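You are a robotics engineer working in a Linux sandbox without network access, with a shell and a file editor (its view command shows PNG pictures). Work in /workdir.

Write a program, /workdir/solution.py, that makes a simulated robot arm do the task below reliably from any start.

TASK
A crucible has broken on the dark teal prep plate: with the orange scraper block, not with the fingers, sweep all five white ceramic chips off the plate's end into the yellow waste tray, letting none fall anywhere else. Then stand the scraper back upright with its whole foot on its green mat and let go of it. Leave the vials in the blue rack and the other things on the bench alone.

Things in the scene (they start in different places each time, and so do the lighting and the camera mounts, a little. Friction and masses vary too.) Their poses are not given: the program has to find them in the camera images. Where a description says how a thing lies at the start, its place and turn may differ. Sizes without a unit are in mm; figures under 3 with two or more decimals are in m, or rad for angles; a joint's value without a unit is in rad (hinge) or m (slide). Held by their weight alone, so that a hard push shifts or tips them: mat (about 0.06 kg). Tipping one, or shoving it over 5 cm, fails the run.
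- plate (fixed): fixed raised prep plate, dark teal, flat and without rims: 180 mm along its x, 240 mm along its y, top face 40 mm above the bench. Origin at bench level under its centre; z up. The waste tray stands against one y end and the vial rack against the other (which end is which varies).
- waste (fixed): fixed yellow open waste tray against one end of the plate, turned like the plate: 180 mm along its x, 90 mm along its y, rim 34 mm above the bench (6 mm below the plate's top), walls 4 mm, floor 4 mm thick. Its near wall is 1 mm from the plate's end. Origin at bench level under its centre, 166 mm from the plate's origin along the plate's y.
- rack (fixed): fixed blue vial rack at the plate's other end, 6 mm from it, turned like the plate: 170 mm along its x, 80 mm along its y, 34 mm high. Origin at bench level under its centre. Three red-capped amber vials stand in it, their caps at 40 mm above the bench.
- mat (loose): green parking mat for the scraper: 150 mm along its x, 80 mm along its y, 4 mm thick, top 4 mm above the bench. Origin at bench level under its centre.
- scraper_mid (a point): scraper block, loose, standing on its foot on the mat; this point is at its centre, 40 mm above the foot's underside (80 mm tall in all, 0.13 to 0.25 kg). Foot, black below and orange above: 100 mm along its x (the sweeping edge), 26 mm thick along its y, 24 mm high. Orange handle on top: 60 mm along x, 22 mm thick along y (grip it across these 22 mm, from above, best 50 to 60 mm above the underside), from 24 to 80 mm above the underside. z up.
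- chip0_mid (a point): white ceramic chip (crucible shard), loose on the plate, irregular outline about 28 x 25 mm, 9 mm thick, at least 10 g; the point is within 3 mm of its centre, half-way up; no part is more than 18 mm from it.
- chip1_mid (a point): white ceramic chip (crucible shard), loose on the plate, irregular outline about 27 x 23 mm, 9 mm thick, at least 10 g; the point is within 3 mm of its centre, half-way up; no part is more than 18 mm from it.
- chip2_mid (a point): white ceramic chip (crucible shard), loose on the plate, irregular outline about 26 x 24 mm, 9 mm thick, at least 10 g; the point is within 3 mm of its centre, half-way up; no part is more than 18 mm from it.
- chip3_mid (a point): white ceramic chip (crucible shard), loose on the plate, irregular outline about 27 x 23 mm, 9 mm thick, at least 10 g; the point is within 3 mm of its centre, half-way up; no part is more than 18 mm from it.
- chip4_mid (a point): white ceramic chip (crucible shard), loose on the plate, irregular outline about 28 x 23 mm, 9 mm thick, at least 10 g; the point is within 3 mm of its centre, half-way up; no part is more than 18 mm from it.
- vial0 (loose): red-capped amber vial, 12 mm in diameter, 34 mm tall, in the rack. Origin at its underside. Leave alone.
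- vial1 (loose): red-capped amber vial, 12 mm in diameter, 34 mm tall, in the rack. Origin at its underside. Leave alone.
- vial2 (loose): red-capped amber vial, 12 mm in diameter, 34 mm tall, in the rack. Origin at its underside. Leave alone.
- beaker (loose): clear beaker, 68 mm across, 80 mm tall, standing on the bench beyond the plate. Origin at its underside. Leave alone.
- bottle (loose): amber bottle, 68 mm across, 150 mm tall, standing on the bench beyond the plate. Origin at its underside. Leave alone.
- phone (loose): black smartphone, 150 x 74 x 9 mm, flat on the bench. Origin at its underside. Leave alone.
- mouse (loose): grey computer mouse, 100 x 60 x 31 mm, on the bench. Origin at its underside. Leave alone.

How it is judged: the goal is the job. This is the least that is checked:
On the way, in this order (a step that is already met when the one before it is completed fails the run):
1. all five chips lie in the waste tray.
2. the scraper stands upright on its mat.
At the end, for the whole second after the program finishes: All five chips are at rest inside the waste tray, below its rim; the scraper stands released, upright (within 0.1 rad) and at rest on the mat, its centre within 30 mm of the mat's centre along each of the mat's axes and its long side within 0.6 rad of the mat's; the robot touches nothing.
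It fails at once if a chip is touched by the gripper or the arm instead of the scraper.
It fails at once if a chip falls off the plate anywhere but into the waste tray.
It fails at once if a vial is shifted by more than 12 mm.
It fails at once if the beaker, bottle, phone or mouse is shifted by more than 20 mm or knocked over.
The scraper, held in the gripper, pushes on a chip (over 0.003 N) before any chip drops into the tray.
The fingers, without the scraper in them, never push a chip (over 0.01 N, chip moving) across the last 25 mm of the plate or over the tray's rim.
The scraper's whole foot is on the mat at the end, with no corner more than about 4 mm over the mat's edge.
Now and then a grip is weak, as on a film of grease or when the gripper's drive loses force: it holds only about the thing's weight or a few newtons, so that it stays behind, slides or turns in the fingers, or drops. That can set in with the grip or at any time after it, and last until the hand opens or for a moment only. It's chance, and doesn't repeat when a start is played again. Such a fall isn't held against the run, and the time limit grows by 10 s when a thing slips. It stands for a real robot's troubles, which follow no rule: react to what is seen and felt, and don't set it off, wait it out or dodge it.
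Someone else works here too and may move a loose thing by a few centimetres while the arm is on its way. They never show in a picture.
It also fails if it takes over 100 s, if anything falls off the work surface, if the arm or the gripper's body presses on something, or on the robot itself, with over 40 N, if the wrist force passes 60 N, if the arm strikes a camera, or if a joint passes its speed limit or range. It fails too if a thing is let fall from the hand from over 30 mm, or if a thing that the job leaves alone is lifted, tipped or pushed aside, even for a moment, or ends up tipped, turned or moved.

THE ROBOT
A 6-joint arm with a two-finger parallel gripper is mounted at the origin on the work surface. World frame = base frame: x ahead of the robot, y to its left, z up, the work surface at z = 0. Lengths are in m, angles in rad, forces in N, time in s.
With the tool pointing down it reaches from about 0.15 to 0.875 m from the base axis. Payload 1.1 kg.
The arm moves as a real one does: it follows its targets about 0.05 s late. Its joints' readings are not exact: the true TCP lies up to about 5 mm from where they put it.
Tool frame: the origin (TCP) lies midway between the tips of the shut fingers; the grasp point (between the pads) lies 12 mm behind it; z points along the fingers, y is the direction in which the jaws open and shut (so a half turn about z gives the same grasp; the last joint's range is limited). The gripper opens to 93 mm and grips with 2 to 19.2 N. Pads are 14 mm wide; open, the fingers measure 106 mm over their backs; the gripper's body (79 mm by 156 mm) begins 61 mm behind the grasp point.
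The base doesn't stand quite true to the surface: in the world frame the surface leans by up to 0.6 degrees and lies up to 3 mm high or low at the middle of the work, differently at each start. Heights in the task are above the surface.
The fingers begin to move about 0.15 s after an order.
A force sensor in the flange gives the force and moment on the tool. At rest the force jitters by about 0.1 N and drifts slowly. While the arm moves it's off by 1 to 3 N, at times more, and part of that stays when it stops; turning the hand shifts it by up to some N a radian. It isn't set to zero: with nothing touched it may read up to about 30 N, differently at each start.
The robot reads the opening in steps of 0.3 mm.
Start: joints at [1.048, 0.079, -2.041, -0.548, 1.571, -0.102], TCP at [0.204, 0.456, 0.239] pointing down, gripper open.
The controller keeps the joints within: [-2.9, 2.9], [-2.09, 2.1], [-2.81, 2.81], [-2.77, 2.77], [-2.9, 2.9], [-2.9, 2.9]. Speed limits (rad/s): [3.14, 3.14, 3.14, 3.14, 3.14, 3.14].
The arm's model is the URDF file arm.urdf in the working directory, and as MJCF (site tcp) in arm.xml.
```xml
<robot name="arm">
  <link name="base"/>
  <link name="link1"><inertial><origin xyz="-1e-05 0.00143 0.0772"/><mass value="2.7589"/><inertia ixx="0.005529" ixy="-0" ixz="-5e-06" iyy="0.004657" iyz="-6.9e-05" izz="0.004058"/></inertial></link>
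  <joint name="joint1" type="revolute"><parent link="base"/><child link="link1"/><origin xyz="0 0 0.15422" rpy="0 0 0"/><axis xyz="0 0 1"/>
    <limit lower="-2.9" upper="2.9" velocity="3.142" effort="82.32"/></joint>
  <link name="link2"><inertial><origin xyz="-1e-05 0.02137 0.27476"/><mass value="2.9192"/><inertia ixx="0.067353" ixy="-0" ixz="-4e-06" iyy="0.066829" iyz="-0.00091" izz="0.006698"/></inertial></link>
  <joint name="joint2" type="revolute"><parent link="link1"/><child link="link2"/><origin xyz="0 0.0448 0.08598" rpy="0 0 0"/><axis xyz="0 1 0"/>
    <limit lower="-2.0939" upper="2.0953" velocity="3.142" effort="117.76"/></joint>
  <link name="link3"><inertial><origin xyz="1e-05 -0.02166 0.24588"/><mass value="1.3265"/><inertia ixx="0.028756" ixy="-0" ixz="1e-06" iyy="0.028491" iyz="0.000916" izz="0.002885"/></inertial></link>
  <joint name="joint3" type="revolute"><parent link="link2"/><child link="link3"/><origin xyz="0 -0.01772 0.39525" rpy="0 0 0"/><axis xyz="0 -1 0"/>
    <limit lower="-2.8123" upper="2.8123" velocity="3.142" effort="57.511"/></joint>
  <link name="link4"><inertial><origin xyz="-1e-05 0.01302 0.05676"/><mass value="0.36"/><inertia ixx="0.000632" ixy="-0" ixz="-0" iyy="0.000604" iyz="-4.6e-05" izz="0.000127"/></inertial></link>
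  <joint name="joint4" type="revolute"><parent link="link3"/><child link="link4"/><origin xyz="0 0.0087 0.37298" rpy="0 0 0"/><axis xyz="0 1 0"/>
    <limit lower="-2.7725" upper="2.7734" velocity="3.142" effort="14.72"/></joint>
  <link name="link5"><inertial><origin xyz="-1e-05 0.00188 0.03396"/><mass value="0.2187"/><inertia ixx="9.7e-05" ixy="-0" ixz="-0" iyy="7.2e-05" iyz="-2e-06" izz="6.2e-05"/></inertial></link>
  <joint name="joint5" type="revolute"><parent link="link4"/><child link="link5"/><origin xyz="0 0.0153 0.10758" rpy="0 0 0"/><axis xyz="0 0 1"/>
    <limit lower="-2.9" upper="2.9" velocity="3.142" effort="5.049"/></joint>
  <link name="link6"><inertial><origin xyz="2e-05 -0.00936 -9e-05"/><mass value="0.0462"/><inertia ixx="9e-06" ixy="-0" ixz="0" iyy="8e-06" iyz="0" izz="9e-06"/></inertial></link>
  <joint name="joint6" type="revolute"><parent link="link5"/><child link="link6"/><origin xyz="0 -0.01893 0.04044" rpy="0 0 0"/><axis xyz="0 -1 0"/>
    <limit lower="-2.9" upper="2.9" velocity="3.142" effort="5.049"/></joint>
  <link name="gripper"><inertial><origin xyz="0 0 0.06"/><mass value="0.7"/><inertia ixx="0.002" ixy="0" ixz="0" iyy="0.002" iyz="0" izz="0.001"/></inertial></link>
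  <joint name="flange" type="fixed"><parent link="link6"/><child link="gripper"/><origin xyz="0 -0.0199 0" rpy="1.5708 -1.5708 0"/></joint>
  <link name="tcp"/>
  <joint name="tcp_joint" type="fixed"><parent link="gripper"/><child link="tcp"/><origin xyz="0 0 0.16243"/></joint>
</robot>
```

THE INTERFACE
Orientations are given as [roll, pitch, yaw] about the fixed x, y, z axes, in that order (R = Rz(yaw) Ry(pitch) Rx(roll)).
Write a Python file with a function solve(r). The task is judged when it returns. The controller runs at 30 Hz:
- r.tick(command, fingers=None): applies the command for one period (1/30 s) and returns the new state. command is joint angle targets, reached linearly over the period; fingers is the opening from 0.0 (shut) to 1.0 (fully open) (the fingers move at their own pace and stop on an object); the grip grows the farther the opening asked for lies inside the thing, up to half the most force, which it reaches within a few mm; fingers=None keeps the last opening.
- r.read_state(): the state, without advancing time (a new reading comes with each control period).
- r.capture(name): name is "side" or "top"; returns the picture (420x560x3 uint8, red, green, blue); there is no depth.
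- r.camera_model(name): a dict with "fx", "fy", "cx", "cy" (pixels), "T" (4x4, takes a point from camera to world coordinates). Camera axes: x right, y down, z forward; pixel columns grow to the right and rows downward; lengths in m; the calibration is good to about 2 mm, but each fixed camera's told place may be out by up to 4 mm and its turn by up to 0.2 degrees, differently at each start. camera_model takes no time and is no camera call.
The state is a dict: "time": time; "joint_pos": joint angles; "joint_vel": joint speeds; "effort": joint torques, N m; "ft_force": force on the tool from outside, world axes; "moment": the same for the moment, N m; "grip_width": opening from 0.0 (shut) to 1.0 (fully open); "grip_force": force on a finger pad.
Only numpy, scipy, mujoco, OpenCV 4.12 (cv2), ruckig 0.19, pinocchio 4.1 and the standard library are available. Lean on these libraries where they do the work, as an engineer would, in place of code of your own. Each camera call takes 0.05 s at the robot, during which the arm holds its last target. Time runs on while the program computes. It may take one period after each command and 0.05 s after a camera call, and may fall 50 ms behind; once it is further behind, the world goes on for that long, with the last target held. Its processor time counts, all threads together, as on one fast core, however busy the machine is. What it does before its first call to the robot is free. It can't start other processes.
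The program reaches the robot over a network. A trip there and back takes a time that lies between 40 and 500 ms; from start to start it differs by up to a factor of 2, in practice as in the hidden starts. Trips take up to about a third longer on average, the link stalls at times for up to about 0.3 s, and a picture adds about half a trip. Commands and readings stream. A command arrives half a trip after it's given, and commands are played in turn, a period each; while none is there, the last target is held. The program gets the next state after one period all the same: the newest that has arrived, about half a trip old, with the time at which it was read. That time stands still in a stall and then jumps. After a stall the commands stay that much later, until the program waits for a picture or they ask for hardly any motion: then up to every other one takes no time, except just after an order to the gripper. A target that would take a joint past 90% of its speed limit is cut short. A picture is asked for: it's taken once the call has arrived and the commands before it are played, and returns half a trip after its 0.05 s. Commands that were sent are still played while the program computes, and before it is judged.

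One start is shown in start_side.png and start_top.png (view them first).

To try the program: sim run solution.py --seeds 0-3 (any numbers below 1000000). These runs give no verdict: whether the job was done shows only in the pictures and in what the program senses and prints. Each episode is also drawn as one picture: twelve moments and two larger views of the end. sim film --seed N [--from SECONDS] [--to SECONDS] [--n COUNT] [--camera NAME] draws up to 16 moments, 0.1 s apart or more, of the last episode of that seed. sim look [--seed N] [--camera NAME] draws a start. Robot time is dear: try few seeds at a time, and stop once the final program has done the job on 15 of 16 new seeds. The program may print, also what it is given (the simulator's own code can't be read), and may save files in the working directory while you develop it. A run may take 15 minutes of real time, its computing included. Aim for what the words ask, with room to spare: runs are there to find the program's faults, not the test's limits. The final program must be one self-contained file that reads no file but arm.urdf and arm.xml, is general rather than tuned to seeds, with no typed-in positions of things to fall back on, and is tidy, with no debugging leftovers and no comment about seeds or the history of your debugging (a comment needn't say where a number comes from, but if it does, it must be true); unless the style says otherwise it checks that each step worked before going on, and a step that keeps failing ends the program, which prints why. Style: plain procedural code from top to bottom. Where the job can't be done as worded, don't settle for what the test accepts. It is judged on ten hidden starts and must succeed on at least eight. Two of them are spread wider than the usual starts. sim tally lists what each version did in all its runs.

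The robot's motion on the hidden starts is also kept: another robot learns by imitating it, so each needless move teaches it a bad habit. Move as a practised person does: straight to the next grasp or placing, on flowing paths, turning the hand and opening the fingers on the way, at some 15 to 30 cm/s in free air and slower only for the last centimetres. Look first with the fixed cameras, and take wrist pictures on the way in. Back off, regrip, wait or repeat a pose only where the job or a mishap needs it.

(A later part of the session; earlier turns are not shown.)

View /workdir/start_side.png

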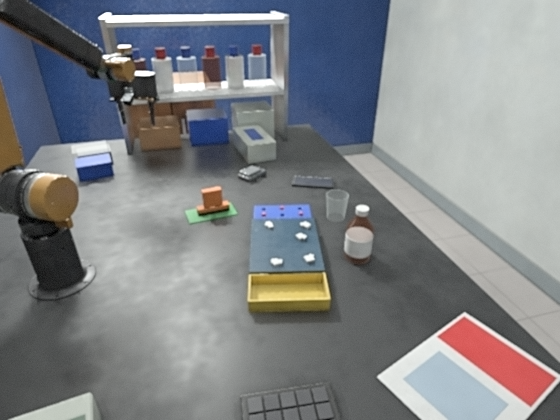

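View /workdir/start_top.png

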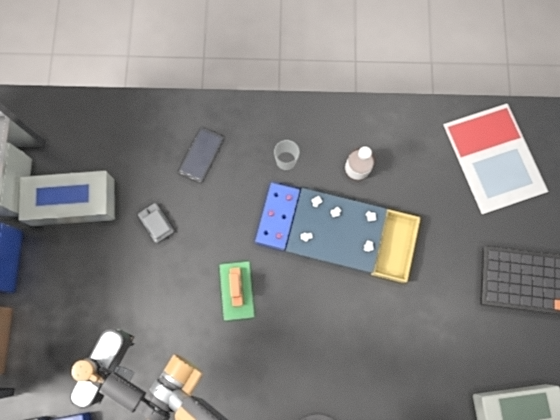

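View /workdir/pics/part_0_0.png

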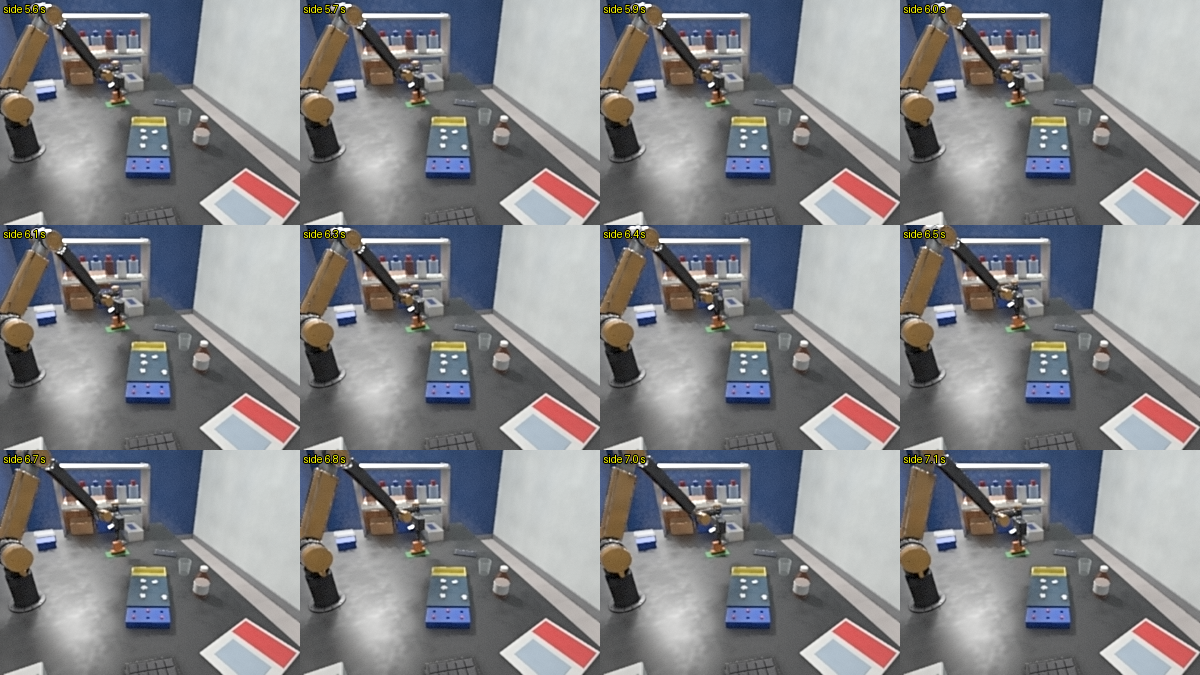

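```bash
cd /workdir; cat > solution.py <<'E'
"""Sweep five ceramic chips off the prep plate into the waste tray, then park the scraper.

The top camera locates things. The side camera, which can see under the hand, checks how the
scraper stands or is held. Heights come from touch. Lengths are in m and angles in rad.

Plate frame: origin on the bench under the plate's centre, +y towards the tray.
Hand frame: origin at the grasp point, z from the fingertips to the wrist, y along the jaws' travel.
A pose is (x, y, z, yaw, pitch, roll).
"""
import itertools
from types import SimpleNamespace

import cv2
import mujoco
import numpy as np
from scipy.cluster.vq import kmeans2
from scipy.ndimage import uniform_filter1d
from scipy.optimize import least_squares
from scipy.spatial.transform import Rotation

cv2.setNumThreads(1)


def box(x, y, z):
    """The eight corners of a box, from its extent along each axis."""
    return np.array(list(itertools.product(x, y, z)), float)


# Things, each in its own frame; the tray and the rack are in the plate's.
PLATE_END, PLATE_SIDE, PLATE_TOP, RIM_TOP, MAT_TOP = 0.120, 0.090, 0.040, 0.034, 0.004
PLATE = box((-PLATE_SIDE, PLATE_SIDE), (-PLATE_END, PLATE_END), (0, PLATE_TOP))
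TRAY = box((-0.090, 0.090), (0.121, 0.211), (0, RIM_TOP))
RACK = box((-0.085, 0.085), (-0.206, -0.126), (0, RIM_TOP))
MAT = box((-0.075, 0.075), (-0.040, 0.040), (0, MAT_TOP))
FOOT_END, FOOT_FACE = 0.050, 0.013
FOOT = box((-FOOT_END, FOOT_END), (-FOOT_FACE, FOOT_FACE), (0, 0.024))
HANDLE = box((-0.030, 0.030), (-0.011, 0.011), (0.024, 0.080))
ORANGE_PARTS = [HANDLE, box((-FOOT_END, FOOT_END), (-FOOT_FACE, FOOT_FACE), (0.012, 0.024))]
CHIP_COUNT, CHIP_RADIUS, CHIP_AREA, CHIP_TOP = 5, 0.016, 5.4e-4, 0.009

# What the robot can hide from a camera: boxes in the frames of its links and of the hand.
LINK_BOXES = {
    "link2": box((-0.06, 0.06), (-0.06, 0.11), (-0.06, 0.46)),
    "link3": box((-0.045, 0.045), (-0.065, 0.03), (0, 0.41)),
    "link4": box((-0.04, 0.04), (-0.085, 0.06), (-0.04, 0.04)),
    "link5": box((-0.033, 0.033), (-0.035, 0.04), (-0.11, 0.07)),
}
HAND_BOXES = [box((-0.042, 0.042), (-0.083, 0.083), (0.059, 0.16)),
              box((-0.09, -0.04), (-0.035, 0.035), (0.06, 0.13))]
FINGER = box((-0.011, 0.011), (-0.008, 0.008), (-0.013, 0.06))

# Robot and motion.
RATE, JAW_SPAN, TIP = 30, 0.093, 0.012
FAST, NEAR, SWEEP, CREEP, TURN = 0.26, 0.11, 0.13, 0.009, 1.2
BUMP_FORCE, TOUCH_FORCE, FIRM_GRIP = 8.0, 2.2, 5.0
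GRIP_HEIGHT = 0.055      # grasp point above the scraper's underside
APPROACH = 0.060         # hand's distance above the grasp when it last looks at the scraper
CARRY_GAP = 0.024        # foot above the plate, clear of the chips
SWEEP_GAP = 0.0035       # foot above the plate in a stroke, clear of the vials' caps
RUN_UP = 0.028           # from the foot's face to the first chip's centre
RUN_OUT = 0.012          # how far the foot's face passes the plate's end
MAX_TRIES, MAX_STROKES = 6, 9


class Mishap(Exception):
    """A step went wrong in a way that taking hold of the scraper afresh may put right."""


class GiveUp(Exception):
    """The job cannot go on."""


# ---------------------------------------------------------------- geometry

def frame(x=0.0, y=0.0, z=0.0, yaw=0.0, pitch=0.0, roll=0.0):
    T = np.eye(4)
    T[:3, :3] = Rotation.from_euler("ZYX", (yaw, pitch, roll)).as_matrix()
    T[:3, 3] = x, y, z
    return T


def pose_of(T):
    return np.r_[T[:3, 3], Rotation.from_matrix(T[:3, :3]).as_euler("ZYX")]


def apply(T, points):
    return np.asarray(points) @ T[:3, :3].T + T[:3, 3]


def raised(T, height):
    return frame(z=height) @ T


def heading(T):
    return np.arctan2(T[1, 0], T[0, 0])


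def bearing(T):
    """The direction of a frame's origin from the robot's base."""
    return np.arctan2(T[1, 3], T[0, 3])


def facing(T, yaw):
    """The frame, or its half turn about its own z, whichever heads nearer to yaw."""
    return T if np.cos(heading(T) - yaw) >= 0 else T @ frame(yaw=np.pi)


def distance(A, B):
    return np.linalg.norm(A[:3, 3] - B[:3, 3])


def support_height(job, x, y):
    """The height of what lies under a point of the bench."""
    for T, shape in ((job.plate, PLATE), (job.plate, RACK), (job.mat, MAT)):
        p = apply(np.linalg.inv(T), (x, y, 0))[:2]
        if np.all(p >= shape[0, :2]) and np.all(p <= shape[-1, :2]):
            return shape[-1, 2]
    return 0.0


# ---------------------------------------------------------------- motion

def hand_frame(job, joints):
    job.data.qpos[:] = joints
    mujoco.mj_kinematics(job.model, job.data)
    T = np.eye(4)
    T[:3, :3] = job.data.site_xmat[0].reshape(3, 3) * (1, -1, -1)
    T[:3, 3] = job.data.site_xpos[0] + TIP * T[:3, 2]
    return T


def felt_hand(job):
    """Where the hand was at the newest reading."""
    return hand_frame(job, job.state["joint_pos"])


def opening(job):
    return job.state["grip_width"] * JAW_SPAN


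def step(job, pose, fingers=None):
    """Send the hand to a nearby pose for one control period."""
    goal, joints, jacobian = frame(*pose), job.joints.copy(), np.zeros((6, 6))
    for _ in range(3):
        T = hand_frame(job, joints)
        mujoco.mj_comPos(job.model, job.data)
        mujoco.mj_jac(job.model, job.data, jacobian[:3], jacobian[3:], T[:3, 3].copy(),
                      job.model.site_bodyid[0])
        error = np.r_[goal[:3, 3] - T[:3, 3],
                      Rotation.from_matrix(goal[:3, :3] @ T[:3, :3].T).as_rotvec()]
        joints += np.linalg.solve(jacobian.T @ jacobian + 1e-6 * np.eye(6), jacobian.T @ error)
    limits = job.model.jnt_range
    if np.abs(joints - job.joints).max() > 2.5 / RATE or np.any(np.abs(joints) > limits[:, 1] - 0.02):
        raise GiveUp("the way leads out of the arm's reach")
    job.pose, job.joints = np.array(pose), joints
    job.state = job.robot.tick(joints, fingers)


def hold_still(job, seconds, fingers=None):
    for _ in range(round(seconds * RATE)):
        step(job, job.pose, fingers)


def path(job, legs):
    """One pose per period through the (frame, speed) legs, with corners and ends smoothed."""
    poses = np.array([job.pose] + [pose_of(T) for T, _ in legs])
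    poses[:, 3] = np.unwrap(poses[:, 3])
    change = np.diff(poses, axis=0)
    durations = np.maximum(np.linalg.norm(change[:, :3], axis=1) / [speed for _, speed in legs],
                           np.linalg.norm(change[:, 3:], axis=1) / TURN)
    knots = np.r_[0, np.cumsum(durations + 1e-6)]
    times = np.arange(-5, knots[-1] * RATE + 6) / RATE
    samples = np.column_stack([np.interp(times, knots, column) for column in poses.T])
    for width in (7, 5):
        samples = uniform_filter1d(samples, width, axis=0, mode="nearest")
    return samples[1:]


def grip_fault(job):
    """What the fingers feel to be wrong with the grip, if anything."""
    if job.grip is None:
        return None
    if opening(job) < 0.015:
        return "the scraper left the fingers"
    job.weak_readings = job.weak_readings + 1 if job.state["grip_force"] < FIRM_GRIP else 0
    return "the grip went weak" if job.weak_readings > 3 else None


def move(job, legs, fingers=None, guarded=True):
    """Follow the legs; a guarded move breaks off if it bumps into something or the grip fails."""
    force, start = job.state["ft_force"].copy(), job.pose.copy()
    for pose in path(job, legs):
        stride = pose - job.pose
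        step(job, pose, fingers)
        if not guarded:
            continue
        allowed = BUMP_FORCE + 4.0 * np.linalg.norm(pose[3:] - start[3:])
        if np.linalg.norm(job.state["ft_force"] - force) > allowed:
            move(job, [(felt_hand(job), FAST)], guarded=False)
            raise Mishap("bumped into something")
        fault = grip_fault(job)
        if fault:
            for share in (0.75, 0.5, 0.25):
                step(job, job.pose + share * stride)
            raise Mishap(fault)


def touch_down(job, hand, margin, rebound=0.0):
    """Lower the hand until something bears on it, expected within margin of the given frame.

    The hand then goes to rebound above the contact. Returns the height of the contact relative
    to the frame, or None if nothing was felt.
    """
    forces = [job.state["ft_force"][2]]
    for pose in path(job, [(raised(hand, margin + 0.002), NEAR), (raised(hand, -margin - 0.008), CREEP)]):
        step(job, pose)
        forces.append(job.state["ft_force"][2])
        if min(forces[-2:]) - np.median(forces) > TOUCH_FORCE:
            break
    else:
        return None
    # Commands already on their way press a little further, and the scraper may give in the fingers.
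    lowest = felt_hand(job)[2, 3]
    for pose in path(job, [(raised(hand, lowest - hand[2, 3] + rebound), NEAR)]):
        step(job, pose)
        lowest = min(lowest, felt_hand(job)[2, 3])
    return lowest - hand[2, 3]


# ---------------------------------------------------------------- vision

def project(camera, points):
    local = (np.asarray(points) - camera["T"][:3, 3]) @ camera["T"][:3, :3]
    return local[..., :2] / local[..., 2:] * (camera["fx"], camera["fy"]) + (camera["cx"], camera["cy"])


def unproject(camera, pixels, height):
    """Where the rays through the pixels meet a level plane."""
    rays = np.column_stack([(pixels - (camera["cx"], camera["cy"])) / (camera["fx"], camera["fy"]),
                            np.ones(len(pixels))]) @ camera["T"][:3, :3].T
    return camera["T"][:3, 3] + rays * (height - camera["T"][2, 3]) / rays[:, 2:]


def hiding(view, solids):
    """The view with the pixels that the solids cover marked as hidden."""
    hidden = view.hidden.copy()
    for corners in solids:
        outline = cv2.convexHull(np.round(project(view.camera, corners)).astype(np.int32))
        cv2.fillConvexPoly(hidden, outline, 1)
    return SimpleNamespace(camera=view.camera, image=view.image, hidden=hidden)


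def look(job, name):
    """Take a picture, and mark in it what the robot hides."""
    image = job.robot.capture(name)
    job.state = job.robot.read_state()
    hand = hand_frame(job, job.joints)
    solids = [apply(hand, shape) for shape in HAND_BOXES]
    solids += [apply(hand, FINGER + (0, side * (opening(job) / 2 + 0.006), 0)) for side in (-1, 1)]
    for link, shape in LINK_BOXES.items():
        body = job.data.body(link)
        solids.append(shape @ body.xmat.reshape(3, 3).T + body.xpos)
    view = SimpleNamespace(camera=job.cameras[name], image=image, hidden=np.zeros(image.shape[:2], np.uint8))
    return hiding(view, solids)


def tint(pixels, colour):
    """From 0 to 1, how far each pixel has the named colour, however brightly it is lit."""
    red, green, blue = np.moveaxis(pixels.astype(np.float32), -1, 0)
    light = np.maximum(np.maximum(red, green), blue) + 20
    if colour == "yellow":
        amount = (green - blue - 0.6 * np.abs(red - green) - 0.03 * light) / 0.2
    elif colour == "blue":
        amount = (blue - green - 0.13 * light) / 0.15
    elif colour == "green":
        amount = (green - np.maximum(red, blue)) / 0.2
    else:
        amount = np.minimum((red - blue - 0.06 * light) / 0.3, (red - green - 0.45 * (green - blue)) / 0.05)
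    return np.clip(amount / light, 0, 1)


def patches(view, colour, height):
    """Rows of (x, y, yaw, length, width) for the patches of a colour, taken to lie at a height."""
    mask = ((tint(view.image, colour) > 0.5) & (view.hidden == 0)).astype(np.uint8)
    rows = []
    for outline in cv2.findContours(mask, cv2.RETR_EXTERNAL, cv2.CHAIN_APPROX_SIMPLE)[0]:
        if cv2.contourArea(outline) > 60:
            points = unproject(view.camera, outline[:, 0], height)[:, :2]
            (x, y), (a, b), angle = cv2.minAreaRect(points.astype(np.float32))
            rows.append((x, y, np.radians(angle + 90 * (b > a)), max(a, b), min(a, b)))
    if not rows:
        raise GiveUp(f"nothing {colour} is in sight")
    return np.array(rows)


def coverage(camera, corners, pixels):
    """From 0 to 1, how far each pixel lies inside the softened outline of a convex solid."""
    outline = cv2.convexHull(project(camera, corners).astype(np.float32))[:, 0].astype(float)
    edges = np.roll(outline, -1, axis=0) - outline
    normals = edges[:, ::-1] * (1, -1) / (np.linalg.norm(edges, axis=1, keepdims=True) + 1e-9)
    outside = (normals @ pixels.T - (normals * outline).sum(axis=1, keepdims=True)).max(axis=0)
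    return np.clip(0.5 - outside / 2, 0, 1)


def sample(view, colour, corners, border):
    """The unhidden pixels round a solid, and their tint."""
    spots = project(view.camera, corners)
    size = view.hidden.shape[::-1]
    low = np.clip(spots.min(axis=0) - border, 0, size).astype(int)
    high = np.clip(spots.max(axis=0) + border + 1, 0, size).astype(int)
    pixels = np.argwhere(view.hidden[low[1]:high[1], low[0]:high[0]] == 0)[:, ::-1] + low
    return pixels, tint(view.image[pixels[:, 1], pixels[:, 0]], colour)


def fit(views, colour, parts, guess, free=(0, 1, 3), border=6):
    """Shift a frame, along the free entries of a pose, until the parts match the colour in the views.

    Returns the frame and the mismatch, from 0 (the same outline) to 1 (no overlap).
    """
    units = np.array([0.001, 0.001, 0.001, 0.02, 0.02, 0.02])
    corners = np.vstack(parts)

    def placed(x):
        shift = np.zeros(6)
        shift[list(free)] = x
        return guess @ frame(*(shift * units))

    def drawn(T):
        return np.concatenate([np.max([coverage(view.camera, apply(T, part), pixels) for part in parts], axis=0)
                               for view, (pixels, _) in zip(views, samples)])

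    def errors(x):
        return np.r_[drawn(placed(x)) - seen, 0.02 * x]

    def slopes(x):
        here = errors(x)
        return np.column_stack([(errors(x + 0.3 * axis) - here) / 0.3 for axis in np.eye(len(x))])

    samples = [sample(view, colour, apply(guess, corners), border) for view in views]
    seen = np.concatenate([amount for _, amount in samples])
    if seen.sum() < 20:
        return guess, 1.0
    T = placed(least_squares(errors, np.zeros(len(free)), slopes, ftol=2e-3, max_nfev=25).x)
    samples = [sample(view, colour, apply(T, corners), 3) for view in views]
    seen, model = np.concatenate([amount for _, amount in samples]), drawn(T)
    return T, 1 - np.minimum(seen, model).sum() / (np.maximum(seen, model).sum() + 1e-9)


def scraper_solids(T):
    return [apply(T, FOOT), apply(T, HANDLE)]


def survey(job):
    """Find the plate, the mat, the scraper and the chips."""
    top, side = look(job, "top"), look(job, "side")

    def best(rows, length, width, penalty=0.0):
        return rows[np.argmin(np.abs(rows[:, 3:] - (length, width)).sum(axis=1) + penalty)]

    def plate_between(tray, rack):
        dx, dy = tray[:2] - rack[:2]
        return frame(*(tray[:2] + rack[:2]) / 2, 0, np.arctan2(-dx, dy))

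    tray = best(patches(top, "yellow", RIM_TOP), 0.18, 0.09)
    blue = patches(top, "blue", RIM_TOP)
    spacing = TRAY[:, 1].mean() - RACK[:, 1].mean()
    rack = best(blue, 0.17, 0.08, np.abs(np.linalg.norm(blue[:, :2] - tray[:2], axis=1) - spacing))
    by_tray, tray_mismatch = fit([top], "yellow", [TRAY], plate_between(tray, rack))
    by_rack, rack_mismatch = fit([top], "blue", [RACK], plate_between(tray, rack))
    if max(tray_mismatch, rack_mismatch) > 0.6:
        raise GiveUp("the tray and the rack cannot be made out")
    job.plate = plate_between(apply(by_tray, TRAY.mean(axis=0)), apply(by_rack, RACK.mean(axis=0)))
    job.work_yaw = heading(facing(job.plate, bearing(job.plate)))

    mat = best(patches(top, "green", MAT_TOP), 0.15, 0.08)
    orange = patches(top, "orange", 0.05)
    x, y, yaw = orange[np.argmin(np.linalg.norm(orange[:, :2] - mat[:2], axis=1)), :3]
    job.scraper, mismatch = fit([top], "orange", ORANGE_PARTS, frame(x, y, MAT_TOP, yaw))
    if mismatch > 0.6:
        raise GiveUp("the scraper cannot be made out")
    job.mat, _ = fit([hiding(top, scraper_solids(job.scraper))], "green", [MAT], frame(*mat[:2], 0, mat[2]))

    # Shift the side camera's picture so that it shows the scraper where the top camera does.
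    seen, _ = fit([side], "orange", ORANGE_PARTS, facing(job.scraper, 0), free=(0, 2), border=10)
    du, dv = project(side.camera, seen[:3, 3]) - project(side.camera, job.scraper[:3, 3])
    job.cameras["side"] = dict(side.camera, cx=side.camera["cx"] + du, cy=side.camera["cy"] + dv)

    update_chips(job, top)
    if len(job.chips) != CHIP_COUNT:
        print(f"{len(job.chips)} chips are seen on the plate instead of {CHIP_COUNT}")


def update_chips(job, view):
    """List the chips on the plate or caught on its end; hidden ones stay where they were believed."""
    cell = 0.002
    xs, ys = np.meshgrid(np.arange(-0.086, 0.087, cell), np.arange(-0.116, 0.150, cell))
    spots = project(view.camera, apply(job.plate, np.dstack([xs, ys, np.full_like(xs, PLATE_TOP + CHIP_TOP)])))
    spots = spots.astype(np.float32)
    image = cv2.remap(view.image, spots, None, cv2.INTER_LINEAR).astype(np.float32)
    hidden = cv2.remap(view.hidden, spots, None, cv2.INTER_NEAREST) > 0
    white = cv2.GaussianBlur(image.min(axis=2), (0, 0), 0.8)
    ground = cv2.morphologyEx(np.where(hidden, 255, white).astype(np.float32), cv2.MORPH_OPEN, np.ones((25, 25)))
    bright = white - ground > np.minimum(0.45 * ground + 10, (255 - ground) / 2)
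    colourless = white > 0.78 * image.max(axis=2)
    mask = cv2.morphologyEx((bright & colourless & ~hidden).astype(np.uint8), cv2.MORPH_OPEN, np.ones((3, 3)))

    blind = np.column_stack([xs[hidden], ys[hidden]])
    kept = [chip for chip in job.chips if np.any(np.linalg.norm(blind - chip, axis=1) < CHIP_RADIUS)]
    found = []
    count, labels = cv2.connectedComponents(mask)
    for label in range(1, count):
        points = np.column_stack([xs[labels == label], ys[labels == label]])
        share = len(points) * cell ** 2 / CHIP_AREA
        if share > 0.3:
            seeds = points[np.linspace(0, len(points) - 1, max(1, int(share + 0.35))).astype(int)]
            found += list(kmeans2(points, seeds, minit="matrix")[0])
    found = [chip for chip in found if chip[1] < PLATE_END + 0.006
             and all(np.linalg.norm(chip - other) > 0.02 for other in kept)]
    job.chips = np.array((kept + found)[:CHIP_COUNT + 1]).reshape(-1, 2)


def update_mat(job, views):
    solids = scraper_solids(held_scraper(job)) + [apply(job.plate, shape) for shape in (PLATE, TRAY, RACK)]
    mat, mismatch = fit([hiding(view, solids) for view in views], "green", [MAT], job.mat, border=14)
    if mismatch < 0.6:
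        job.mat = mat


def held_scraper(job):
    """Where the scraper is, going by the hand and by how it was gripped."""
    return frame(*job.pose) @ np.linalg.inv(job.grip)


def measure_slip(job, side):
    """The scraper's (shift along its edge, rise, turn) in the fingers; None if it is not seen there."""
    expected = held_scraper(job)
    seen, mismatch = fit([side], "orange", ORANGE_PARTS, expected, free=(0, 2, 4), border=16)
    return pose_of(np.linalg.inv(expected) @ seen)[[0, 2, 4]] if mismatch < 0.5 else None


def check_hold(job, side):
    """Make sure that the scraper sits in the fingers as it did before."""
    fault, slip = grip_fault(job), measure_slip(job, side)
    if fault or slip is None:
        raise Mishap(fault or "the scraper is not seen in the fingers")
    # The first look also holds the errors of the cameras and the arm; later ones are compared with it.
    if job.first_slip is None:
        change, allowed = slip, (0.025, 0.012, 0.10)
    else:
        change, allowed = slip - job.first_slip, (0.012, 0.008, 0.08)
    if np.any(np.abs(change) > allowed):
        raise Mishap("the scraper slipped in the fingers")
    if job.first_slip is None:
        job.first_slip = slip


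def search_scraper(job):
    """Move the arm out of the way and find the scraper with both cameras, however it lies."""
    hand = frame(*job.pose)
    angle = min(bearing(job.scraper) + 0.6, 1.2)
    lookout = frame(0.42 * np.cos(angle), 0.42 * np.sin(angle), 0.2, job.work_yaw)
    move(job, [(raised(hand, max(0.0, 0.15 - hand[2, 3])), FAST), (lookout, FAST)], fingers=1.0)
    top, side = look(job, "top"), look(job, "side")
    update_chips(job, top)
    orange = patches(top, "orange", 0.03)
    odd = np.linalg.norm(orange[:, :2] - job.scraper[:2, 3], axis=1) + 5 * np.abs(orange[:, 3] - 0.1)
    x, y, yaw = orange[np.argmin(odd), :3]
    side = hiding(side, [apply(job.plate, shape) for shape in (PLATE, TRAY, RACK)
                         if y > apply(job.plate, shape)[:, 1].max() - 0.03])
    floor = support_height(job, x, y)
    guesses = [frame(x, y, floor, yaw)]
    guesses += [frame(x, y, floor + FOOT_FACE, yaw + turn, 0, np.pi / 2) @ frame(z=-0.04)
                for turn in np.arange(8) * np.pi / 4]
    guesses += [frame(x, y, floor + 0.042, yaw + turn, 1.9) @ frame(z=-0.04) for turn in (0, np.pi)]
    resting = [fit([top, side], "orange", ORANGE_PARTS, guess, free, border=10)
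               for guess, free in zip(guesses, [(0, 1, 3)] + 8 * [(0, 2, 4)] + 2 * [(1, 2, 5)])]
    T, mismatch = min(resting, key=lambda result: result[1])
    leaning, least = fit([top, side], "orange", ORANGE_PARTS, T, free=range(6))
    if least > 0.55:
        raise Mishap("the scraper cannot be made out")
    job.scraper = leaning if least < 0.7 * mismatch else T


# ---------------------------------------------------------------- planning the strokes

def rate_strokes(chips, touching):
    """Rate straight strokes over a grid of directions and lanes, starting behind each chip in turn.

    Returns each stroke's cost, start (x, y, direction) and the chips it carries into the tray.
    """
    angle, lane, first = (grid.ravel() for grid in np.meshgrid(
        np.linspace(-0.3, 0.3, 11), np.arange(-0.072, 0.073, 0.004), np.arange(len(chips))))
    sin, cos = np.sin(angle)[:, None], np.cos(angle)[:, None]
    along = chips[:, 0] * sin + chips[:, 1] * cos
    across = chips[:, 0] * cos - chips[:, 1] * sin - lane[:, None]
    rows = np.arange(len(angle))
    lead = along[rows, first][:, None]
    begin = lead - RUN_UP - FOOT_FACE
    x0, y0 = (begin * sin + lane[:, None] * cos)[:, 0], (begin * cos - lane[:, None] * sin)[:, 0]
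    x1 = x0 + (PLATE_END - y0) * np.tan(angle)

    ahead, in_reach = along > lead - 0.002, np.abs(across) < FOOT_END + CHIP_RADIUS + 0.004
    carried = ahead & (np.abs(across) < FOOT_END - 0.013)
    grazed = ahead & in_reach & ~carried
    underfoot = ~ahead & (np.abs(across) < FOOT_END + RUN_UP - 0.004) & (along > begin - FOOT_FACE - RUN_UP)

    # A chip that runs into another may shoulder it aside: keep the range each can end up in.
    low, high, moved = across.copy(), across.copy(), carried | grazed
    room = 0.8 * np.maximum(PLATE_END + 0.01 - chips[:, 1], 0)
    order, width = np.argsort(along, axis=1), 0.026
    for j, i in ((order[:, b], order[:, a]) for b in range(len(chips)) for a in range(b)):
        place, left, right = across[rows, j], low[rows, i], high[rows, i]
        hit = moved[rows, i] & (high[rows, j] > left - width) & (low[rows, j] < right + width)
        up, down = hit & (high[rows, j] > left - 0.004), hit & (low[rows, j] < right + 0.004)
        high[rows, j] = np.maximum(high[rows, j], np.where(up, np.minimum(right + width, place + room[j]), -1))
        low[rows, j] = np.minimum(low[rows, j], np.where(down, np.maximum(left - width, place - room[j]), 1))
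        moved[rows, j] |= hit
    spilled = carried & (np.maximum(high, -low) > FOOT_END - 0.004)
    shed = FOOT_END + CHIP_RADIUS - 0.002
    high = np.where(high > FOOT_END - 0.008, np.maximum(high, shed), high)
    low = np.where(low < 0.008 - FOOT_END, np.minimum(low, -shed), low)

    risk = np.zeros_like(along)
    for bound in (low + lane[:, None], high + lane[:, None]):
        on_plate = np.abs((along + 0.015) * sin + bound * cos) - 0.062
        at_tray = np.abs((bound + PLATE_END * sin) / cos) - 0.057
        risk = np.maximum(risk, (np.maximum(np.maximum(on_plate, at_tray), 0) / 0.016) ** 4)

    cost = 1 + (risk * moved + 0.5 * spilled + 0.15 * grazed + 20 * across ** 2 * carried).sum(axis=1)
    cost += angle ** 2 + 0.5 * (PLATE_END - y0) + 0.15 * np.maximum(carried.sum(axis=1) - 3, 0)
    overhang = np.maximum(np.abs(x0), np.abs(x1)) + FOOT_END - PLATE_SIDE
    cost += (np.maximum(overhang - 0.010, 0) / 0.008) ** 2
    over_rack = -PLATE_END - (y0 - FOOT_FACE - FOOT_END * np.abs(np.sin(angle)))
    cost += np.maximum(over_rack - 0.013, 0) * (400 if touching else 8)
    cost[underfoot.any(axis=1) | ~carried.any(axis=1) | (overhang > 0.03)] = np.inf
    return cost, np.column_stack([x0, y0, angle]), carried


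def plan_stroke(job):
    """The first stroke of the cheapest series that clears the plate: its start and the chips it carries."""
    cheapest = {(): (0.0, None, None)}

    def clear(left, here=None):
        if left not in cheapest:
            cost, starts, carried = rate_strokes(job.chips[list(left)], here is not None and job.plate_touch is None)
            if here is not None:
                cost += 1.5 * np.linalg.norm(starts[:, :2] - here, axis=1)
            groups = carried @ (1 << np.arange(len(left)))
            options = [(np.inf, None, None)]
            for group in np.unique(groups[np.isfinite(cost)]):
                k = np.argmin(np.where(groups == group, cost, np.inf))
                rest = tuple(chip for chip, gone in zip(left, carried[k]) if not gone)
                options.append((cost[k] + clear(rest)[0], starts[k], carried[k]))
            cheapest[left] = min(options, key=lambda option: option[0])
        return cheapest[left]

    here = apply(np.linalg.inv(job.plate), job.pose[:3])[:2]
    _, start, carried = clear(tuple(range(len(job.chips))), here)
    if start is None:
        raise GiveUp("no stroke gets behind the remaining chips")
    return start, carried


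# ---------------------------------------------------------------- handling the scraper

def height_error(job, T):
    """How much higher than its nominal height the surface lies at a frame, going by what was touched."""
    if job.plate_touch is None:
        return 0.0
    place, error = job.plate_touch
    span = place - job.scraper[:2, 3]
    slope = np.clip(error * span / (span @ span + 0.1 ** 2), -0.01, 0.01)
    return error + slope @ (T[:2, 3] - place)


def height_doubt(job, T):
    """How far off a surface's height may be at a frame: more with distance from where the scraper stood."""
    return 0.002 + 0.011 * distance(T, job.scraper)


def over_plate(job, x, y, direction, gap):
    """The hand's frame that holds the foot a gap above a place on the plate, square to a direction."""
    foot = facing(job.plate @ frame(x, y, PLATE_TOP + gap, -direction), job.work_yaw)
    return raised(foot, height_error(job, foot)) @ job.grip


def carry(job, hand):
    """Take the held scraper to a frame of the hand, high enough to clear the plate and the chips."""
    here = frame(*job.pose)
    lowest = min(apply(held_scraper(job), part)[:, 2].min() for part in (FOOT, HANDLE))
    lift = max(PLATE_TOP + CARRY_GAP + height_error(job, here) - lowest, 0)
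    legs = [(raised(here, lift), 0.18)] if lift > 0.008 else []
    drop = PLATE_TOP + CARRY_GAP - (hand @ np.linalg.inv(job.grip))[2, 3]
    legs += [(raised(hand, drop), FAST), (hand, 0.18)] if drop > 0.012 else [(hand, FAST)]
    move(job, legs)


def close_on_scraper(job, grip):
    """Shut the fingers, looking at the chips meanwhile, and feel that the handle is between them."""
    hold_still(job, 0.2, fingers=0.0)
    update_chips(job, look(job, "top"))
    for _ in range(RATE):
        if job.state["grip_force"] > FIRM_GRIP or opening(job) < 0.015:
            break
        step(job, job.pose)
    job.grip, job.first_slip, job.plate_touch, job.weak_readings = grip, None, None, 0
    if opening(job) < 0.015:
        raise Mishap("the fingers missed the scraper")
    if job.state["grip_force"] < FIRM_GRIP:
        raise Mishap("the grip is weak")


def let_go(job):
    """Open the fingers where they are."""
    job.scraper, job.grip = held_scraper(job), None
    job.scraper[2, 3] = support_height(job, *job.scraper[:2, 3])
    hold_still(job, 0.3, fingers=1.0)


def set_down(job, foot, margin):
    """Lower the held scraper on to a frame; tells whether it was felt to land."""
    return touch_down(job, foot @ job.grip, margin) is not None


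def stand_up(job):
    """Take the fallen scraper with the hand aslant, turn it upright and stand it on the mat."""
    T, slant = job.scraper, np.pi / 3
    if T[2, 2] < -0.6:
        raise GiveUp("the scraper has landed upside down")
    if abs(T[2, 1]) > abs(T[2, 0]):
        up = np.sign(T[2, 1])
        grip = frame(0, up * 0.006, 0.047, up * np.pi / 2, slant)
    else:
        grip = frame(0, 0, GRIP_HEIGHT, 0, np.sign(T[2, 0]) * min(np.arccos(T[2, 2]), slant))
    hand = facing(T @ grip, bearing(T))
    grip = np.linalg.inv(T) @ hand
    above = hand @ frame(z=APPROACH)
    move(job, [(raised(above, 0.04), FAST), (above, FAST), (hand @ frame(z=0.015), NEAR), (hand, 0.03)], fingers=1.0)
    close_on_scraper(job, grip)

    # The hand is to lean across the arm, where the wrist stays clear of the bench.
    lean = np.arctan2(grip[1, 2], grip[0, 2])
    options = [frame(*job.mat[:2, 3], MAT_TOP, bearing(job.mat) + side * np.pi / 2 - lean) for side in (-1, 1)]
    foot = min(options, key=lambda option: abs(heading(option @ grip) - heading(hand)))
    move(job, [(raised(hand, 0.16 - hand[2, 3]), 0.18), (raised(foot, 0.1) @ grip, FAST),
               (raised(foot, 0.03) @ grip, 0.18)])
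    hold_still(job, 0.4)
    set_down(job, foot, 0.012)
    let_go(job)
    hold_still(job, 0.2)
    back = frame(*job.pose) @ frame(z=APPROACH)
    move(job, [(back, NEAR), (raised(back, 0.07), FAST)])


def pick_up(job):
    """Grip the scraper by its handle, checking on the way that it stands where it is believed to."""
    grip = frame(z=GRIP_HEIGHT)
    for _ in range(MAX_TRIES):
        if job.scraper[2, 2] < np.cos(0.5):
            stand_up(job)
        believed = facing(job.scraper, job.work_yaw)
        hand, above = frame(*job.pose), believed @ grip @ frame(z=APPROACH)
        if distance(hand, believed @ grip) > 0.04:
            legs = [(raised(hand, above[2, 3] - hand[2, 3]), FAST)] if hand[2, 3] < above[2, 3] - 0.01 else []
            move(job, legs + [(above, FAST)], fingers=1.0)
        seen, mismatch = fit([look(job, "side")], "orange", ORANGE_PARTS, believed, border=16)
        if mismatch < 0.4 and distance(seen, believed) < 0.06:
            break
        search_scraper(job)
    else:
        raise GiveUp("the scraper is never where the cameras put it")

    legs = []
    turned = abs(np.sin(heading(seen) - heading(believed)))
    if distance(seen, believed) > 0.006 or turned > 0.2:
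        believed = seen
        legs.append((raised(seen @ grip, job.pose[2] - (seen @ grip)[2, 3]), NEAR))
    job.scraper = believed
    move(job, legs + [(believed @ grip @ frame(z=0.012), 0.15), (believed @ grip, 0.07)])
    close_on_scraper(job, grip)


def landing_place(job, foot):
    """The nearest frame, on the plate or the mat, where the held scraper can be stood."""
    local = pose_of(np.linalg.inv(job.plate) @ foot)
    inner = np.array([PLATE_SIDE - 0.025, PLATE_END - 0.025])
    places = [np.clip(local[:2], -inner, inner)]
    if local[2] > PLATE_TOP + CHIP_TOP or np.linalg.norm(places[0] - local[:2]) > 0.05:
        places += [(x, y) for x in np.linspace(-0.04, 0.04, 5) for y in np.linspace(-inner[1], inner[1], 20)]
        chips = np.column_stack([job.chips, np.zeros(len(job.chips))])
        reach = np.array([FOOT_END, FOOT_FACE]) + RUN_UP
        places = [place for place in places if not np.any(np.all(
            np.abs(apply(np.linalg.inv(frame(*place, 0, local[3])), chips)[:, :2]) < reach, axis=1))]
    options = [job.plate @ frame(*place, PLATE_TOP, local[3]) for place in places]
    on_mat = apply(np.linalg.inv(job.mat), foot[:3, 3])
    if np.all(np.abs(on_mat[:2]) < (0.045, 0.03)):
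        options.append(frame(*foot[:2, 3], MAT_TOP, heading(foot)))
    options.append(facing(raised(job.mat, MAT_TOP), heading(foot)))
    return min(options, key=lambda option: distance(option, foot))


def free_hand(job):
    """After a mishap: stand the scraper somewhere safe if it is still between the fingers, and open them."""
    if job.grip is None:
        move(job, [(frame(*job.pose) @ frame(z=0.03), NEAR)], fingers=1.0, guarded=False)
        return
    where = felt_hand(job) @ np.linalg.inv(job.grip)
    side = look(job, "side")
    if opening(job) < 0.015:
        job.scraper = frame(*where[:2, 3], support_height(job, *where[:2, 3]), heading(where))
        job.grip = None
        return
    slip = measure_slip(job, side)
    if slip is not None:
        job.grip = frame(slip[0], 0, slip[1], 0, slip[2])
        job.grip = np.linalg.inv(job.grip) @ frame(z=GRIP_HEIGHT)
    foot = held_scraper(job)
    place = landing_place(job, foot)
    if np.linalg.norm(place[:2, 3] - foot[:2, 3]) > 0.05:
        height = max(foot[2, 3], PLATE_TOP + CARRY_GAP)
        move(job, [(raised(frame(*job.pose), height - foot[2, 3]), NEAR),
                   (raised(place, height - place[2, 3]) @ job.grip, FAST)], guarded=False)
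    else:
        move(job, [(raised(place, max(foot[2, 3] - place[2, 3], 0)) @ job.grip, NEAR)], guarded=False)
    set_down(job, place, np.clip(foot[2, 3] - place[2, 3], 0.002, 0.008))
    let_go(job)
    job.scraper = place


# ---------------------------------------------------------------- the job

def stroke(job, start, carried):
    """From above its start, make one stroke to the tray and lift the scraper off again."""
    x, y, direction = start
    slope = np.tan(direction)
    low = over_plate(job, x, y, direction, 0)
    if job.plate_touch is None:
        error = touch_down(job, low, height_doubt(job, low), rebound=SWEEP_GAP)
        if error is None:
            raise Mishap("the scraper was not felt to touch the plate")
        job.plate_touch = low[:2, 3], error
        legs = []
    else:
        legs = [(raised(low, SWEEP_GAP + 0.006), NEAR), (raised(low, SWEEP_GAP), 0.04)]

    # The foot squares up to the plate's end as it gets there, so that all of its face passes the edge.
    end = PLATE_END + RUN_OUT - FOOT_FACE
    turn = max(end - 0.010 - 0.1 * abs(direction), y)
    x_end = x + (turn - y) * slope
    legs += [(over_plate(job, x_end, turn, direction, SWEEP_GAP), SWEEP),
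             (over_plate(job, x_end, end, 0, SWEEP_GAP), SWEEP)]
    try:
        move(job, legs)
    except Mishap:
        reached = apply(np.linalg.inv(job.plate), job.pose[:3])[1] + FOOT_FACE + CHIP_RADIUS
        job.chips += np.outer(np.maximum(reached - job.chips[:, 1], 0) * carried, (slope, 1))
        job.chips = job.chips[job.chips[:, 1] < PLATE_END + 0.006]
        raise
    job.chips = job.chips[~carried]
    move(job, [(over_plate(job, x_end, end - 0.025, 0, CARRY_GAP), NEAR)])
    check_hold(job, look(job, "side"))


def sweep_plate(job):
    """Make strokes until no chip is believed to be left, looking at the chips before each."""
    while len(job.chips):
        start, carried = plan_stroke(job)
        carry(job, over_plate(job, *start, CARRY_GAP))
        if job.first_slip is None:
            check_hold(job, look(job, "side"))
        planned, top = job.chips, look(job, "top")
        update_chips(job, top)
        if not len(job.chips):
            return
        shifts = np.linalg.norm(job.chips[:, None] - planned, axis=2)
        if len(job.chips) == len(planned) and max(shifts.min(axis=0).max(), shifts.min(axis=1).max()) < 0.005:
            job.chips = planned
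        else:
            start, carried = plan_stroke(job)
            above = over_plate(job, *start, CARRY_GAP)
            if distance(above, frame(*job.pose)) > 0.008:
                carry(job, above)
        job.strokes += 1
        if job.strokes > MAX_STROKES:
            raise GiveUp(f"{len(job.chips)} chips are still on the plate after {MAX_STROKES} strokes")
        stroke(job, start, carried)


def parking_place(job):
    return facing(raised(job.mat, MAT_TOP), job.work_yaw)


def bring_to_mat(job):
    """Hold the scraper over its mat, from where the whole plate can be seen, and look at both."""
    carry(job, raised(parking_place(job), CARRY_GAP) @ job.grip)
    top, side = look(job, "top"), look(job, "side")
    update_chips(job, top)
    update_mat(job, [top, side])
    check_hold(job, side)


def park(job):
    """Stand the scraper on the middle of the mat, let go, and see that it stands there."""
    place = parking_place(job)
    margin = height_doubt(job, place)
    if not set_down(job, place @ frame(x=-job.first_slip[0]), margin):
        raise Mishap("the scraper was not felt to land on the mat")
    let_go(job)
    hand = frame(*job.pose)
    move(job, [(raised(hand, 0.02), NEAR), (raised(hand, APPROACH + 0.01), 0.2)], guarded=False)
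    seen, mismatch = fit([look(job, "side")], "orange", ORANGE_PARTS, place, border=12)
    foot = apply(np.linalg.inv(job.mat) @ seen, FOOT)
    if mismatch > 0.4 or np.any(np.abs(foot[:, :2]) > MAT[-1, :2]):
        raise Mishap("the scraper does not stand on its mat")


def solve(r):
    model = mujoco.MjModel.from_xml_path("arm.xml")
    job = SimpleNamespace(robot=r, model=model, data=mujoco.MjData(model), chips=np.zeros((0, 2)), strokes=0,
                          grip=None,          # the hand's frame in the scraper's, while it is held
                          first_slip=None,    # how the side camera first saw the scraper in this grip
                          plate_touch=None,   # where the plate was touched with this grip, and its height error
                          weak_readings=0)
    job.cameras = {name: r.camera_model(name) for name in ("top", "side")}
    job.state = r.read_state()
    job.joints = np.array(job.state["joint_pos"])
    job.pose = pose_of(felt_hand(job))
    try:
        survey(job)
        for _ in range(MAX_TRIES):
            try:
                pick_up(job)
                while True:
                    sweep_plate(job)
                    bring_to_mat(job)
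                    if not len(job.chips):
                        break
                park(job)
                print(f"Done: the plate is clear after {job.strokes} strokes and the scraper is parked.")
                return
            except Mishap as mishap:
                print(f"{job.state['time']:.1f} s: {mishap}")
                free_hand(job)
        raise GiveUp(f"still not done after {MAX_TRIES} tries")
    except GiveUp as reason:
        print(f"Stopped: {reason}")
E
cat > t5.py <<'E'
import pickle,time,numpy as np,cv2,mujoco,solution as S
from types import SimpleNamespace as NS
np.set_printoptions(precision=3,suppress=True,linewidth=200)
class R:
    def __init__(s,d):s.d=d
    def capture(s,n):return s.d[n]
    def read_state(s):return s.d['s']
def mk(d):
    m=mujoco.MjModel.from_xml_path('arm.xml')
    j=NS(robot=R(d),model=m,data=mujoco.MjData(m),chips=np.zeros((0,2)),plate_touch=None,cameras={n:d[n+'_m'] for n in('top','side')},state=d['s'],joints=d['s']['joint_pos'])
    j.pose=S.pose_of(S.felt_hand(j));return j
if __name__=='__main__':
  o=[]
  for i in range(12):
    d=pickle.load(open(f'data/s{i}.pkl','rb'));j=mk(d);t=time.time();S.survey(j);t1=time.time()-t
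    im=np.full((600,400,3),40,np.uint8);P=lambda x,y:(int(200+x*1800),int(300-y*1800))
    cv2.rectangle(im,P(-.09,-.12),P(.09,.12),(120,100,50),-1)
    for c in j.chips:cv2.circle(im,P(*c),25,(255,255,255),-1)
    j.pose[:3]=j.scraper[:3,3];k=0;n=len(j.chips);ts=[]
    while len(j.chips):
        t=time.time();(x,y,a),c=S.plan_stroke(j);ts.append(time.time()-t);j.plate_touch=1
        col=[(0,0,255),(0,255,0),(255,0,255),(0,255,255),(255,255,0)][k];k+=1
        for p in j.chips[c]:cv2.circle(im,P(*p),12,col,-1)
        nx,ny=.05*np.cos(a),-.05*np.sin(a);x1=x+(.12-y)*np.tan(a)
        cv2.polylines(im,[np.array([P(x1-nx,.12-ny),P(x-nx,y-ny),P(x+nx,y+ny),P(x1+nx,.12+ny)])],False,col,2)
        j.chips=j.chips[~c];j.pose[:3]=S.apply(j.plate,(x1,.1,0))
    print(i,n,k,round(t1,3),np.array(ts));o.append(im)
  cv2.imwrite('m1.png',np.vstack([np.hstack(o[:6]),np.hstack(o[6:])])[::1,::1])
  log,pics=pickle.load(open('data/e_59.pkl','rb'));j=mk(pics[0]);S.survey(j);o=[];j.grip=S.frame(z=.055)
  for d in pics[1:]:
    j.robot=R(d);j.joints=d['s']['joint_pos'];j.pose=S.pose_of(S.hand_frame(j,j.joints));v=[S.look(j,n) for n in('top','side')]
    t=time.time();S.update_chips(j,v[0]);sl=S.measure_slip(j,v[1]);t1=time.time();S.update_mat(j,v);print(d['tag'],j.chips.ravel(),sl,S.pose_of(j.mat),round(t1-t,3),round(time.time()-t1,3))
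    ims=[]
    for w in v:
        im=cv2.resize(w.image[...,::-1],None,fx=2,fy=2);cv2.drawContours(im,cv2.findContours(cv2.resize(w.hidden,None,fx=2,fy=2,interpolation=0),0,2)[0],-1,(255,0,255));ims.append(im[240:680,340:860])
    o.append(np.vstack(ims))
  cv2.imwrite('m2.png',np.hstack([o[i] for i in(0,2,4,7)]))
E
OMP_NUM_THREADS=1 python t5.py
```

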